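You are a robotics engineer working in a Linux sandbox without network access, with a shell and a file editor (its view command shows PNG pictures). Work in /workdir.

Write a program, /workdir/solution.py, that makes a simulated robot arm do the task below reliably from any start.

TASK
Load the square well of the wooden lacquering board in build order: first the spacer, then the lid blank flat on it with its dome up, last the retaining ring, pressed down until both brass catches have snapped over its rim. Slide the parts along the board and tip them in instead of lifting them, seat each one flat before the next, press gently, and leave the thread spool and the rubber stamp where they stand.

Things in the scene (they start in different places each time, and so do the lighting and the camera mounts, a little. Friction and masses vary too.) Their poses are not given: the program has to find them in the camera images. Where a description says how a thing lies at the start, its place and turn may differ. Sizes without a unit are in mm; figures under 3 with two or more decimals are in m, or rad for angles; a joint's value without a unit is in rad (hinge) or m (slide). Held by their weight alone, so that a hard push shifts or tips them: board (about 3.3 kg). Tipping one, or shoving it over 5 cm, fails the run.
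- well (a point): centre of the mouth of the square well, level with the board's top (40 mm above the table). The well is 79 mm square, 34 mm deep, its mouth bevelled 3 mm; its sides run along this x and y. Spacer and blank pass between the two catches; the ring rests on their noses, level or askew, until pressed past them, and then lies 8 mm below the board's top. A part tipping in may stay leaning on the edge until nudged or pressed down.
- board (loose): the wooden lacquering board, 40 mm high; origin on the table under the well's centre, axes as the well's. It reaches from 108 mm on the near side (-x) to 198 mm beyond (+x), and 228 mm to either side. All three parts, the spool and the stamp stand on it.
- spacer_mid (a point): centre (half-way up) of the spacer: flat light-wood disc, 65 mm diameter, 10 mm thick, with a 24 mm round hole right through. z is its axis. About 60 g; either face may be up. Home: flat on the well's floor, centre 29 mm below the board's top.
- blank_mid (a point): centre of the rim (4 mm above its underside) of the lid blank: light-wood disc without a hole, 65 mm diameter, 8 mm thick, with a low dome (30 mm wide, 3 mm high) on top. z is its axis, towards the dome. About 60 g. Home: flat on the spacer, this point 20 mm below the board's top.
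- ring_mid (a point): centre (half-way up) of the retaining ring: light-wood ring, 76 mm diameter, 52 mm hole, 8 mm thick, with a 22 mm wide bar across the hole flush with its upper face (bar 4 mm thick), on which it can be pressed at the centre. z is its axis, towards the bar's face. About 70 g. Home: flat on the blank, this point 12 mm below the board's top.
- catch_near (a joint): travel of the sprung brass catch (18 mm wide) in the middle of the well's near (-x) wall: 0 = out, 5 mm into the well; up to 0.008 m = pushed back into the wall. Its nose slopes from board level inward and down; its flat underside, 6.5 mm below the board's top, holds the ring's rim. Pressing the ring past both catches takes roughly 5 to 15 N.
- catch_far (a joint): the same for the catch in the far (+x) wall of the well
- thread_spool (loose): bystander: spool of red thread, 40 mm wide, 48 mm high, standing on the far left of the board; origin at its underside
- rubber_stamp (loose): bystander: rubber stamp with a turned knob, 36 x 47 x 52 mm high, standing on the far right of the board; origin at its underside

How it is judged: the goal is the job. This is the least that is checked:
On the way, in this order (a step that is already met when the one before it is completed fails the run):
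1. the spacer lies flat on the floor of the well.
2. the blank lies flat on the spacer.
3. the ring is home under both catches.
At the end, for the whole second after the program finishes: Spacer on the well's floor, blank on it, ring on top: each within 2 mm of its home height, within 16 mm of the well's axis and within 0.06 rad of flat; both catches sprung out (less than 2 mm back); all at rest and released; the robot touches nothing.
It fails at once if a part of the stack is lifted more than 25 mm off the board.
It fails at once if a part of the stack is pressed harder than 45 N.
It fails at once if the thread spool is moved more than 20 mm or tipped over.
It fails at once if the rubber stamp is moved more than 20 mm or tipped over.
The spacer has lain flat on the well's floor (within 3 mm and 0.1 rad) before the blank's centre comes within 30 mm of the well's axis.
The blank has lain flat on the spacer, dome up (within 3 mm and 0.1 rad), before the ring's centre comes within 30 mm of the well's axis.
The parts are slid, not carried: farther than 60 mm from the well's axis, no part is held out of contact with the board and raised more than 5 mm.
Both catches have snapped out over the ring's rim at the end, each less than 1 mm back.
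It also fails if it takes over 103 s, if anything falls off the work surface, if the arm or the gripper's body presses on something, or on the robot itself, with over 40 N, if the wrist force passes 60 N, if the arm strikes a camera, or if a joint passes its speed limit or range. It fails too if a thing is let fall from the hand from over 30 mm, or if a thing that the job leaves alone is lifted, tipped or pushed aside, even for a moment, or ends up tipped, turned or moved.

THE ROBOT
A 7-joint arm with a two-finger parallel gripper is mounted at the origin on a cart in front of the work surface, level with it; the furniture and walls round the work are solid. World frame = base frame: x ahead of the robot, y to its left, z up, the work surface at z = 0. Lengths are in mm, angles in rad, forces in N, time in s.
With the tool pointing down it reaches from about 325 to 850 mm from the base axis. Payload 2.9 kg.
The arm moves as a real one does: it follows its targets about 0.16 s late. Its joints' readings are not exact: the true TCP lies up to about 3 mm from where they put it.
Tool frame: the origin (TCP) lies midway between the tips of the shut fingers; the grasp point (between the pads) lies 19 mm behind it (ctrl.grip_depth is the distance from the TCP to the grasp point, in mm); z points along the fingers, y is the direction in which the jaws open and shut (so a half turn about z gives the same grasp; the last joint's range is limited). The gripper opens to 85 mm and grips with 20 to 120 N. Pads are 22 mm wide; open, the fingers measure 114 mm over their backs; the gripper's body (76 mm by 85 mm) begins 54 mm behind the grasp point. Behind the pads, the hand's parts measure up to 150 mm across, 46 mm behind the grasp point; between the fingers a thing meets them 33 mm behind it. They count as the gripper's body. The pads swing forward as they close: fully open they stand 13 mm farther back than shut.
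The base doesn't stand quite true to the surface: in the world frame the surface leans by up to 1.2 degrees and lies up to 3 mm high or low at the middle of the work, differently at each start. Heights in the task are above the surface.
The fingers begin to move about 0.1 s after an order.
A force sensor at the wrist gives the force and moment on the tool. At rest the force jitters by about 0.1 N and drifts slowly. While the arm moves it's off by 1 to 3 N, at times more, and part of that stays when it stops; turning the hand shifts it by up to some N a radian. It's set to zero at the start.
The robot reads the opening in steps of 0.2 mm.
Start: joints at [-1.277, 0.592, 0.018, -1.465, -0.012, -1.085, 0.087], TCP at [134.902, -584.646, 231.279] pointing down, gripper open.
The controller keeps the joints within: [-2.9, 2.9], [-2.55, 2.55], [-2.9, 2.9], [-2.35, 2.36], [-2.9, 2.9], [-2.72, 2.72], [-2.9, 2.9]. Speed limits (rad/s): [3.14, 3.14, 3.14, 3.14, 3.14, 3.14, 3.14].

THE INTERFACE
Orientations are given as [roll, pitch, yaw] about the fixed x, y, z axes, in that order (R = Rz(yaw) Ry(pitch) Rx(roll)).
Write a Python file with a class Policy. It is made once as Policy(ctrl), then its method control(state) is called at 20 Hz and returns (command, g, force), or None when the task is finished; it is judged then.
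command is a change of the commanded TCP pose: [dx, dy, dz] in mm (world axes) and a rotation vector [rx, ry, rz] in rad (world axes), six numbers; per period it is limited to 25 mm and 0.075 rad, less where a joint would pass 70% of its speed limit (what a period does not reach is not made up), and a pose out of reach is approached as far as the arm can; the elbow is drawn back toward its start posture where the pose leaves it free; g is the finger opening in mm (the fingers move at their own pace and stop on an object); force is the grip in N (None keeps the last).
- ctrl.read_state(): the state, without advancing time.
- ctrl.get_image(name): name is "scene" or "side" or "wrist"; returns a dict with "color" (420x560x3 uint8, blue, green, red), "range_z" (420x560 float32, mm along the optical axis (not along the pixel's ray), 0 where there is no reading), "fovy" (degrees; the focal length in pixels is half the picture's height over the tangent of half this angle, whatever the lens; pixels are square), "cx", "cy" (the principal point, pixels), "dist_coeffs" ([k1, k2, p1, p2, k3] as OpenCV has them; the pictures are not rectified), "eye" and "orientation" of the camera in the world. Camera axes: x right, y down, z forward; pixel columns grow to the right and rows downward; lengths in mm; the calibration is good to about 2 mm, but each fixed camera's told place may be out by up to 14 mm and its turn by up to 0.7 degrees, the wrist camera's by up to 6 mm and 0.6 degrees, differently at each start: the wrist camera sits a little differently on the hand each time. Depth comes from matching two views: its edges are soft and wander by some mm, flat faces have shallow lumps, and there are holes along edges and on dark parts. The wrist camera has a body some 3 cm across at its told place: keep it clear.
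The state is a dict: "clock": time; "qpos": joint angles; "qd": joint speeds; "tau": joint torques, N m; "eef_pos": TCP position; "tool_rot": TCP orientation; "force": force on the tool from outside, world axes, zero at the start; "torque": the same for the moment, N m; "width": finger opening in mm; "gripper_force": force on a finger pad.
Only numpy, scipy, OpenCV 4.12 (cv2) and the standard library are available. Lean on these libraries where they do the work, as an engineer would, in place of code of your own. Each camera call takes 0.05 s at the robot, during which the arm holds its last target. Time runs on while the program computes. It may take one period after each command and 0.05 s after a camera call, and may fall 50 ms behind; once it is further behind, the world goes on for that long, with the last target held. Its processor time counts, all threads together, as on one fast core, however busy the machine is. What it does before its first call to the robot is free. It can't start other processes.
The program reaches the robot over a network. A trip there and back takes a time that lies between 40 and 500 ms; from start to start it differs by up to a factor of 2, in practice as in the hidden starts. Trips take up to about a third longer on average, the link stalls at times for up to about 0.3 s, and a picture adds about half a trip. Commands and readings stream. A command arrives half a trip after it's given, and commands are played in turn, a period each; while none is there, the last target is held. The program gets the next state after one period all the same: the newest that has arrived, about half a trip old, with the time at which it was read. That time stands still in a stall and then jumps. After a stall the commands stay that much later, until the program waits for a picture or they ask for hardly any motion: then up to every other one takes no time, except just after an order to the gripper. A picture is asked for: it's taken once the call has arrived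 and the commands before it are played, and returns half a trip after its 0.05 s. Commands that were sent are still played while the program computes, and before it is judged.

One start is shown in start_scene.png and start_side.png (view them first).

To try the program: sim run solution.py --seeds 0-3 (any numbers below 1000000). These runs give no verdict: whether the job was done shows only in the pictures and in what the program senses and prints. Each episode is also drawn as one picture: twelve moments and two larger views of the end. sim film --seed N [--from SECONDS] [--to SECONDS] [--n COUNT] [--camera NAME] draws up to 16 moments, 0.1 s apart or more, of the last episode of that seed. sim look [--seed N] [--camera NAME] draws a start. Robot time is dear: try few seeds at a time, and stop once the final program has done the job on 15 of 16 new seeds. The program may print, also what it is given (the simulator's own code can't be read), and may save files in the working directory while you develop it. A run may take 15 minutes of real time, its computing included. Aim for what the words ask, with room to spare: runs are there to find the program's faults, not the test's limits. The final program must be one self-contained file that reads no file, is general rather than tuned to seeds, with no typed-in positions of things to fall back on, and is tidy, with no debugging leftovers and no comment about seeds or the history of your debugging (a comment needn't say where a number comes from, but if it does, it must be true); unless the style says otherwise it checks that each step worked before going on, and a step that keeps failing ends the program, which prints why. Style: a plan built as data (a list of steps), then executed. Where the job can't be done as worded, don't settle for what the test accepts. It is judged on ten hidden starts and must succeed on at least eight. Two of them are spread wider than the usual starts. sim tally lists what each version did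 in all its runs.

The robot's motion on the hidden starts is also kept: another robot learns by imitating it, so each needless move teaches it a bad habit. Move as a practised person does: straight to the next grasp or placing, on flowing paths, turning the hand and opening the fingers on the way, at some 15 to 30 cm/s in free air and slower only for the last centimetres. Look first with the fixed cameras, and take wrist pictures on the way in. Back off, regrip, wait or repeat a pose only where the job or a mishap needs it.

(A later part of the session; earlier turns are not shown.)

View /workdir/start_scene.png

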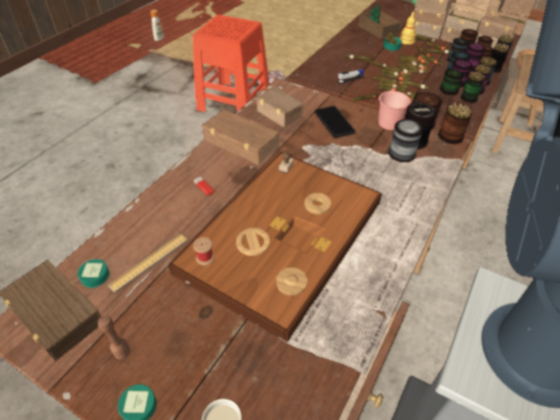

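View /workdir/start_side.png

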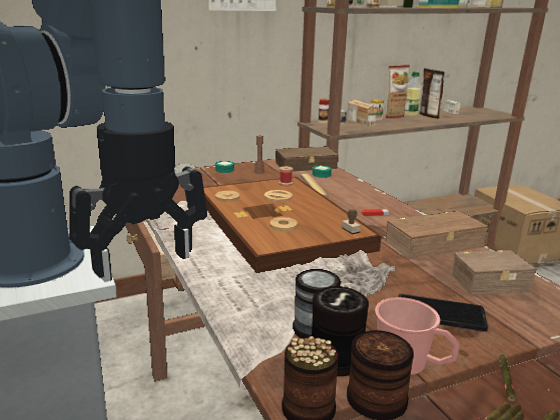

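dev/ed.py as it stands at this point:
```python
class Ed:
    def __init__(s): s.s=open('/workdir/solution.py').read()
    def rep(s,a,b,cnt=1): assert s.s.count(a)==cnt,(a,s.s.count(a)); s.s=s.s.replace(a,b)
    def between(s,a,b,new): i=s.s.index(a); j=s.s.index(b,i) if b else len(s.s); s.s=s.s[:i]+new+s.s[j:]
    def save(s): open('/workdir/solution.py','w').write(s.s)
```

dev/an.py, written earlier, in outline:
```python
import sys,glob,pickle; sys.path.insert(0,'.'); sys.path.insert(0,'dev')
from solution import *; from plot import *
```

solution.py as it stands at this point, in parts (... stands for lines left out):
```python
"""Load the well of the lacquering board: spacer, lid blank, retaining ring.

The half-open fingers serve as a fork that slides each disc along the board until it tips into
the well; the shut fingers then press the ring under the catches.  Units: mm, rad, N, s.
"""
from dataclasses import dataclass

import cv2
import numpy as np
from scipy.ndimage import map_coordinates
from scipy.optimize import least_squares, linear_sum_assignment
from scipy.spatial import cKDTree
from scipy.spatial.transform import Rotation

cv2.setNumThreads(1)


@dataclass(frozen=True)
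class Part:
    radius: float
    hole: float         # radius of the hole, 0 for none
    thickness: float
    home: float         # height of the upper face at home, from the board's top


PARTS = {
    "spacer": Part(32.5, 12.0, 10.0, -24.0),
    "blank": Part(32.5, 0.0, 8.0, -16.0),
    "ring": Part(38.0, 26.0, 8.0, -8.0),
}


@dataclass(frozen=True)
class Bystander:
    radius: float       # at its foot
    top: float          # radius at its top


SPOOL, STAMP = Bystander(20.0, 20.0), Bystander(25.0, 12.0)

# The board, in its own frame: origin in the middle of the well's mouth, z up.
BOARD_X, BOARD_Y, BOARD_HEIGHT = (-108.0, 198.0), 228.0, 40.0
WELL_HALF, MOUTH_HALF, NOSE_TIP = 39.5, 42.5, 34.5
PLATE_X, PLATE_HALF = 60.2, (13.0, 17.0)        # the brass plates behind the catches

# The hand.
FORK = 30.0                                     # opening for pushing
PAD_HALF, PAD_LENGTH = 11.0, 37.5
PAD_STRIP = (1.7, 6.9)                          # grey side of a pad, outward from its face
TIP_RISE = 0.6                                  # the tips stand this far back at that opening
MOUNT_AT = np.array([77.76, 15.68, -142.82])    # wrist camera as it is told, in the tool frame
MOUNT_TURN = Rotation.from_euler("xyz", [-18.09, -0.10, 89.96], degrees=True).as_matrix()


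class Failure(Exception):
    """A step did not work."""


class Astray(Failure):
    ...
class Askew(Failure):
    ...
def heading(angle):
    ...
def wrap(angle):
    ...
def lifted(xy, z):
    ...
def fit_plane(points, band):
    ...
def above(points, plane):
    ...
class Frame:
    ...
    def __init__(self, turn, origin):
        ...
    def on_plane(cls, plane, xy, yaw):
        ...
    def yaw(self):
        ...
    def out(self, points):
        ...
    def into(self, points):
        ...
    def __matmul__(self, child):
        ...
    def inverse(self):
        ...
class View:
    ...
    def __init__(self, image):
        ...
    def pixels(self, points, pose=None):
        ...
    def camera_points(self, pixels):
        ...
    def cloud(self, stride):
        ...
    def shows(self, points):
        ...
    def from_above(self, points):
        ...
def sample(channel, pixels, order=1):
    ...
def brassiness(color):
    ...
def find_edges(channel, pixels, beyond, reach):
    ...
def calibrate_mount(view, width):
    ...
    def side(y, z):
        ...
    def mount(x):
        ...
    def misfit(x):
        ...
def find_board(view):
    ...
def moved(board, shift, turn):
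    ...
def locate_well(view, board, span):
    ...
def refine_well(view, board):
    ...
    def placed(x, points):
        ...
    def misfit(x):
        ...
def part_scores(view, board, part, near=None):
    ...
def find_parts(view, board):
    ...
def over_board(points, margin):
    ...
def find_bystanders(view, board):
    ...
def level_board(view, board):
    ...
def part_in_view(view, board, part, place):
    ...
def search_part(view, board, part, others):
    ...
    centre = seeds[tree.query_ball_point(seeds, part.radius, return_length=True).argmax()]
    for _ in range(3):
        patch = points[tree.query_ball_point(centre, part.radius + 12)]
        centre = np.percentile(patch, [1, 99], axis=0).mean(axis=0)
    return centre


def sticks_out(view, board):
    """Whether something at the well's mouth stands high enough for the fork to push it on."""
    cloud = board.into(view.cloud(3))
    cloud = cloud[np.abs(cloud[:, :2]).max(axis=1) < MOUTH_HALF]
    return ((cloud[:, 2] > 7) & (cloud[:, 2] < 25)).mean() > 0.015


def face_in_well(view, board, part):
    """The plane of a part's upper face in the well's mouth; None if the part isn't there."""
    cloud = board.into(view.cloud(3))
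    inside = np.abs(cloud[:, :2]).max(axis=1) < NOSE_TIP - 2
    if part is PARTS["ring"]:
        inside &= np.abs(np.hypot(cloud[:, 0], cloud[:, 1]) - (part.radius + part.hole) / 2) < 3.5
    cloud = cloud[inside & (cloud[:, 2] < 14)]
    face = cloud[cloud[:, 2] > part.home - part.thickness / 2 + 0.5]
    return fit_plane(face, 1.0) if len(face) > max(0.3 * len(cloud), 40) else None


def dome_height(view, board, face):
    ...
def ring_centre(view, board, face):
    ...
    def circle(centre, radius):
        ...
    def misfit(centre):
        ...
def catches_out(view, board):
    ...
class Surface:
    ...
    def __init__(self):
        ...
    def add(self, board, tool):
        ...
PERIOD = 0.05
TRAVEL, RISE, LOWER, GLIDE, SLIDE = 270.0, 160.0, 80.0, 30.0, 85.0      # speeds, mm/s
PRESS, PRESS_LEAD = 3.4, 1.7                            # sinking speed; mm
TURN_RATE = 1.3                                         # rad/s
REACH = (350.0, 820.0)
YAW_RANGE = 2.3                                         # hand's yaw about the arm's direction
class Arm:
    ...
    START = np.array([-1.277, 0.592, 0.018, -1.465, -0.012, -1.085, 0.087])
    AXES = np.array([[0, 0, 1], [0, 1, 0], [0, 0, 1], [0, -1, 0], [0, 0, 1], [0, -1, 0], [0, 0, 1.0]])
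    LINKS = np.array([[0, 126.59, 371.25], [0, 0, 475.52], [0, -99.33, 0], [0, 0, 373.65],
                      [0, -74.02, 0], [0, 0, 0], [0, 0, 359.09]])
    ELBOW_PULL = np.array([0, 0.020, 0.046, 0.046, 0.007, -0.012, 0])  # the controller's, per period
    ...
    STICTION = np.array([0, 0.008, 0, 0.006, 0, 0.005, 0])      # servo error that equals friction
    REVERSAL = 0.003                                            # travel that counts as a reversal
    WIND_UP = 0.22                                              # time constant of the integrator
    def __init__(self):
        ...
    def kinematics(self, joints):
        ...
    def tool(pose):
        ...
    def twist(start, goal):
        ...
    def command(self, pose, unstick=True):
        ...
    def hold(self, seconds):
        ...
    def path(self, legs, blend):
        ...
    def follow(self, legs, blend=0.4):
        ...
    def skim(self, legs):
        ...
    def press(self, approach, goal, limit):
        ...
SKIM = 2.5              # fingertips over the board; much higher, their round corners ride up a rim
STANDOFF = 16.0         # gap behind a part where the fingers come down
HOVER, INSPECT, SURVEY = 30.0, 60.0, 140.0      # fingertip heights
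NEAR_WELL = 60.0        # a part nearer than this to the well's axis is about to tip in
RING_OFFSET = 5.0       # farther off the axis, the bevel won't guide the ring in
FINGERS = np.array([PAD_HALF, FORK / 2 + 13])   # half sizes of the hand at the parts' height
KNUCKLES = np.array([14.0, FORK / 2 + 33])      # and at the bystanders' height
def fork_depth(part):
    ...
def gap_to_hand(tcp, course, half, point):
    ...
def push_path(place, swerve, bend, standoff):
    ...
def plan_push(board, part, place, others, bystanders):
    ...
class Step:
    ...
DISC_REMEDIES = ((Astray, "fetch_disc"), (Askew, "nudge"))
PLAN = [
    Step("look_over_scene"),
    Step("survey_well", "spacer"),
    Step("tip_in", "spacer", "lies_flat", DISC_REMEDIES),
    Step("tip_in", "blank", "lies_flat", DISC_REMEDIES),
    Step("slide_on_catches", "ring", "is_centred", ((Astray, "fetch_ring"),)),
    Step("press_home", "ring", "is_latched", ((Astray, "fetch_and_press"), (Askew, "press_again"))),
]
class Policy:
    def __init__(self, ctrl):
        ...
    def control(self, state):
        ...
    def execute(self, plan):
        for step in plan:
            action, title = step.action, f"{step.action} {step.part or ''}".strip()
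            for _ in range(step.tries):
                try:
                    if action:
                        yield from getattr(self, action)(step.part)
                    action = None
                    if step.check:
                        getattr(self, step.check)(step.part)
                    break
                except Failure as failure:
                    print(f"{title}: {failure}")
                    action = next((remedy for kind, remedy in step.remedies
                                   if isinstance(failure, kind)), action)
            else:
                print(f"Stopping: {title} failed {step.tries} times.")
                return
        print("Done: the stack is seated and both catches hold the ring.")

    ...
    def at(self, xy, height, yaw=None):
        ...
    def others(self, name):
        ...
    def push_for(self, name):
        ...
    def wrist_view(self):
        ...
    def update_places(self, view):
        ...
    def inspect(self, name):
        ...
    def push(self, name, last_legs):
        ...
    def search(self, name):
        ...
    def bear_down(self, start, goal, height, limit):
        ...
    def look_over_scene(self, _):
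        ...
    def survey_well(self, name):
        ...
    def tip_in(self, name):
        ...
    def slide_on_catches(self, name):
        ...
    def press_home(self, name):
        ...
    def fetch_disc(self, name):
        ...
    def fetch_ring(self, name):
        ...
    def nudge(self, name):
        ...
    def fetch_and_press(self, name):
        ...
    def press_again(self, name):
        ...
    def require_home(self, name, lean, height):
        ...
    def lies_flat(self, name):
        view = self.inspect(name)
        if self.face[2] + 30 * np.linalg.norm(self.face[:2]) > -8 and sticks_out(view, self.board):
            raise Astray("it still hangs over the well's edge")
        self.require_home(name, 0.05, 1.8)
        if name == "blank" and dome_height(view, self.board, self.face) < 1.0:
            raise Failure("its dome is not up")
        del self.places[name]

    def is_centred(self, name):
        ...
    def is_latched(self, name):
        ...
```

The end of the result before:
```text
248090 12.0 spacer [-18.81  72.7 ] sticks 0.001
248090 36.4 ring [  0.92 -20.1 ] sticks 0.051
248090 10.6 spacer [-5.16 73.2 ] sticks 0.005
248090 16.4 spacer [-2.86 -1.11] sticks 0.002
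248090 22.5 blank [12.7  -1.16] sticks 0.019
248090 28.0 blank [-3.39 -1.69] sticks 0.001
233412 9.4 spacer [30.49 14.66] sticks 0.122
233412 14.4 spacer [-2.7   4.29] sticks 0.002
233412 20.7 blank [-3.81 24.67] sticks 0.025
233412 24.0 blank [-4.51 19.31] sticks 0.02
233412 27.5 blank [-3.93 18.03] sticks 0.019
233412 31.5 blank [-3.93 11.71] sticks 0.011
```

```bash
cd /workdir; python3 - <<'E'
import sys; sys.path.insert(0,'dev')
from ed import Ed
e=Ed()
e.between("def sticks_out(","def face_in_well","")
e.between("        if self.face[2] + 30 *","        self.require_home(name, 0.05","")
e.between("@dataclass(frozen=True)\nclass Step","class Policy",'''@dataclass(frozen=True)
class Step:
    """An action, the check that it worked, and the remedies to try in turn for each way it can fail."""
    action: str
    part: str = None
    check: str = None
    remedies: dict = field(default_factory=dict)
    tries: int = 5


DISC_REMEDIES = {Astray: ["fetch_disc"], Askew: ["nudge", "fetch_disc"]}
PLAN = [
    Step("look_over_scene"),
    Step("survey_well", "spacer"),
    Step("tip_in", "spacer", "lies_flat", DISC_REMEDIES),
    Step("tip_in", "blank", "lies_flat", DISC_REMEDIES),
    Step("slide_on_catches", "ring", "is_centred", {Astray: ["fetch_ring"]}),
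    Step("press_home", "ring", "is_latched", {Astray: ["fetch_and_press"], Askew: ["press_again"]}),
]


''')
e.rep("from dataclasses import dataclass\n","from dataclasses import dataclass, field\nfrom itertools import cycle\n")
e.rep('''            for _ in range(step.tries):
''','''            remedies = {kind: cycle(actions) for kind, actions in step.remedies.items()}
            for _ in range(step.tries):
''')
e.between("                    action = next((remedy","            else:\n                print(f\"Stopping",'''                    if type(failure) in remedies:
                        action = next(remedies[type(failure)])
''')
e.save()
E
cat solution.py dev/fault.py dev/wrap.py > dev/logged.py; sim run dev/logged.py --seeds 17-18; python3 dev/an.py 248090 233412 >/dev/null
```

View /workdir/pics/v.png

```text
seed 17: ran (52.07 s, 0.24 s of it while the program computed)
  peaks (forces smoothed over 0.04 s; joint_speed as a share of its limit): {'wrist_N': 7.6, 'joint_speed': 0.44}
  printed:
      t=10.6 spacer face None well [505.4 -21.1  39.5]
    tip_in spacer: the part is not in the well
      t=16.4 spacer face [0.0, -0.0, -24.21] well [505.4 -21.1  39.5]
      t=22.6 blank face [0.49, -0.01, -8.9] well [505.3 -20.9  39.4]
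    tip_in blank: it lies 7.1 mm high and leans by 0.46 rad
      t=27.9 blank face [0.0, -0.0, -16.09] well [505.5 -21.2  39.5]
      t=34.8 ring face None well [505.4 -21.1  39.6]
         centre [   7.5 -147. ]
    slide_on_catches ring: the part is not in the well
      t=39.7 ring face [-0.26, 0.0, -0.51] well [505.4 -21.2  39.6]
         centre [  0.8 -20.8]
    slide_on_catches ring: it lies 6.1 mm off the well's axis
      t=44.9 ring face [-0.21, -0.02, -1.54] well [505.8 -21.1  39.8]
         centre [-8.1  0.4]
      t=50.6 ring face [0.0, -0.0, -8.14] well [505.5 -21.2  39.6]
         centre [-8.1  0.4]
    Done: the stack is seated and both catches hold the ring.
    key 248090
seed 18: ran (65.41 s, 0.23 s of it while the program computed)
  peaks (forces smoothed over 0.04 s; joint_speed as a share of its limit): {'wrist_N': 22.98, 'joint_speed': 0.36}
  printed:
      t=9.4 spacer face [0.05, -0.01, 9.63] well [460.6 -78.   39.5]
    tip_in spacer: it lies 33.6 mm high and leans by 0.05 rad
      t=14.4 spacer face [0.0, 0.0, -24.0] well [460.4 -78.3  39.6]
      t=20.8 blank face [-0.01, 0.64, -15.79] well [460.3 -78.1  39.5]
    tip_in blank: it lies 0.2 mm high and leans by 0.57 rad
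      t=24.1 blank face [-0.0, 0.53, -12.01] well [461.3 -78.4  39.5]
    tip_in blank: it lies 4.0 mm high and leans by 0.49 rad
      t=28.6 blank face [-0.0, 0.01, -15.95] well [461.1 -78.1  39.5]
      t=34.5 ring face [0.21, -0.28, 1.05] well [461.3 -78.1  39.5]
         centre [  30.  -112.5]
      t=38.4 ring face [0.21, -0.27, 1.25] well [461.2 -78.5  39.5]
         centre [  30.  -112.5]
    press_home ring: it lies 9.3 mm high and leans by 0.33 rad
      t=42.9 ring face [0.02, -0.24, -1.32] well [461.2 -78.5  39.6]
         centre [  30.  -112.5]
    press_home ring: it lies 5.6 mm off the well's axis
      t=47.4 ring face [0.01, 0.19, 5.66] well [461.2 -78.5  39.4]
         centre [ 0.  -7.5]
    press_home ring: the ring's rim doesn't show round the well
      t=54.2 ring face [-0.0, -0.07, -1.87] well [461.2 -78.5  39.8]
         centre [0.2 0.5]
      t=59.0 ring face [0.02, -0.16, -4.53] well [461.2 -78.5  39.6]
         centre [0.2 0.5]
    press_home ring: it lies 3.5 mm high and leans by 0.16 rad
      t=64.0 ring face [-0.01, -0.14, -4.01] well [461.2 -78.5  39.6]
         centre [0.2 0.5]
    press_home ring: it lies 4.0 mm high and leans by 0.14 rad
    Stopping: press_home ring failed 5 times.
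    key 233412
seed 17 drawn, picture: /workdir/pics/film_43_17.png
seed 18 drawn, picture: /workdir/pics/film_43_18.png
2 run
```

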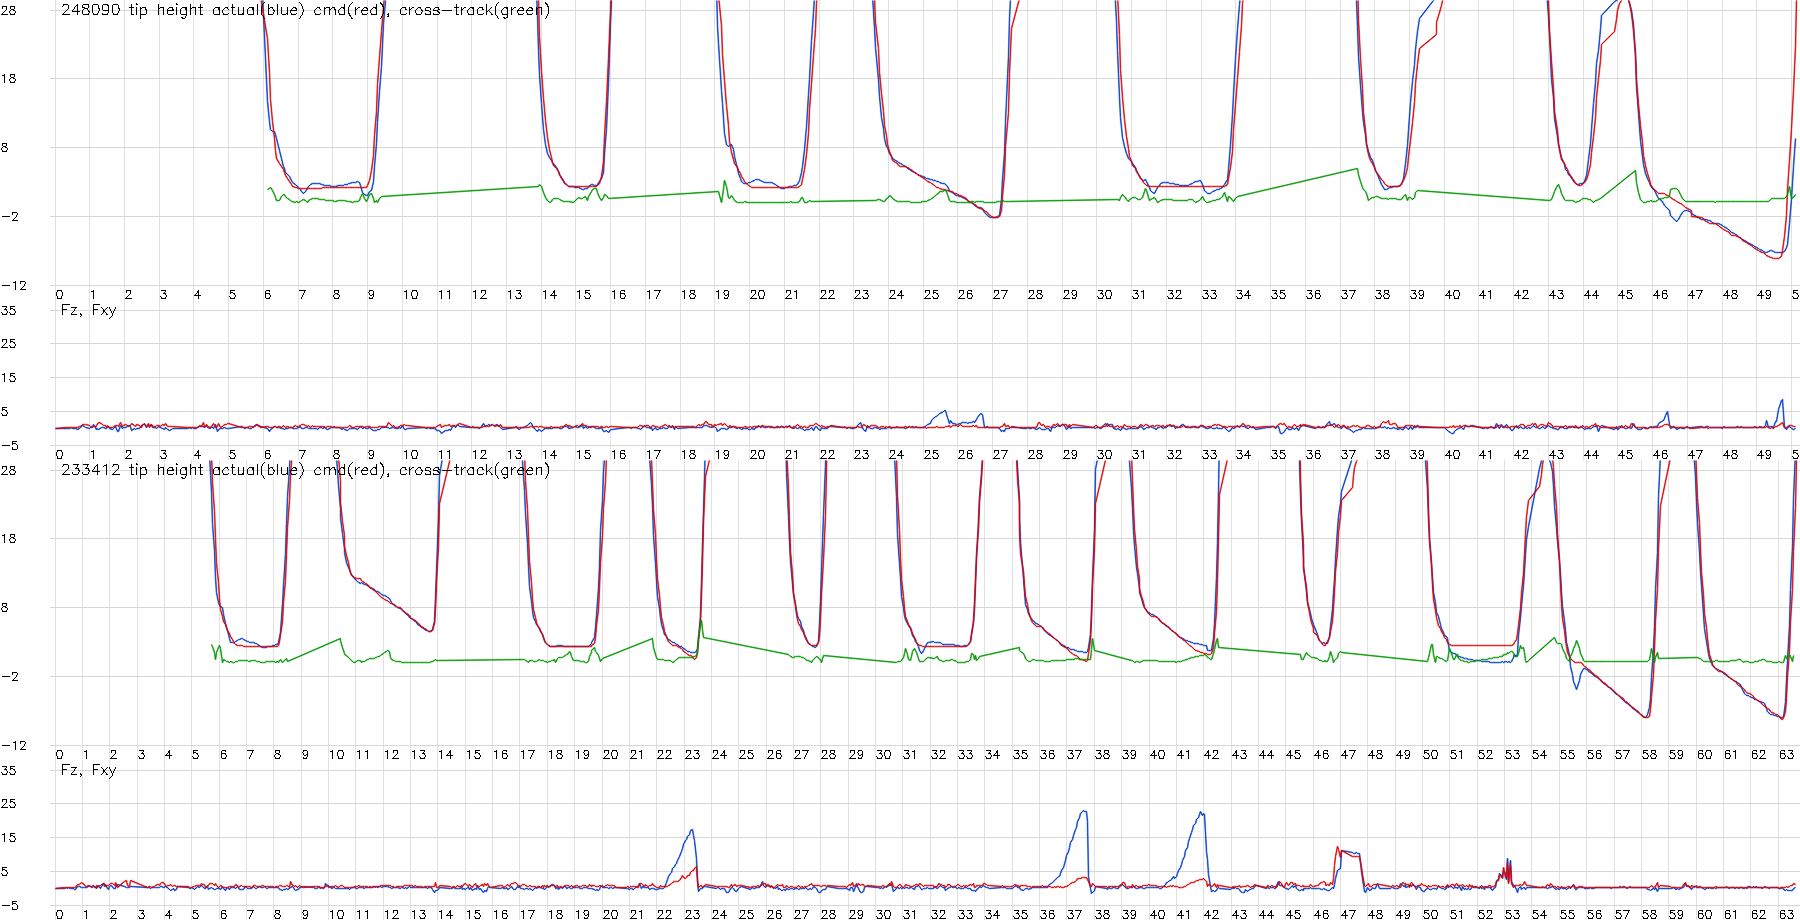

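```bash
cd /workdir; cat > dev/crop.py <<'E'
import sys; sys.path.insert(0,'dev')
from an import *
log,ims,ev,*_=load(sys.argv[1]); o=[]
for e in ev[int(sys.argv[2]):]:
    n,im,st,j=ims[e[1]]; v=View(im); v.pose=v.pose@Frame(MOUNT_TURN,MOUNT_AT).inverse()@Frame(*e[3]); b=Frame(*e[2])
    g=np.moveaxis(np.mgrid[70:-70:-.36,70:-70:-.36],0,-1); a=v.from_above(b.out(lifted(g,0.))).astype(np.uint8).copy()
    cv2.putText(a,'%.1fs'%st['clock'],(5,20),0,.7,(0,255,0),2); o.append(a)
o+=[o[0]*0]*(-len(o)%5); cv2.imwrite('pics/v.png',np.vstack([np.hstack(o[i:i+5]) for i in range(0,len(o),5)]))
E
python3 dev/crop.py 233412 9; sim film --seed 18 --from 45 --to 48.2 --n 16 --camera wrist
```

View /workdir/pics/v.png

View /workdir/pics/part_1_18.png

```text
picture: /workdir/pics/part_1_18.png
```

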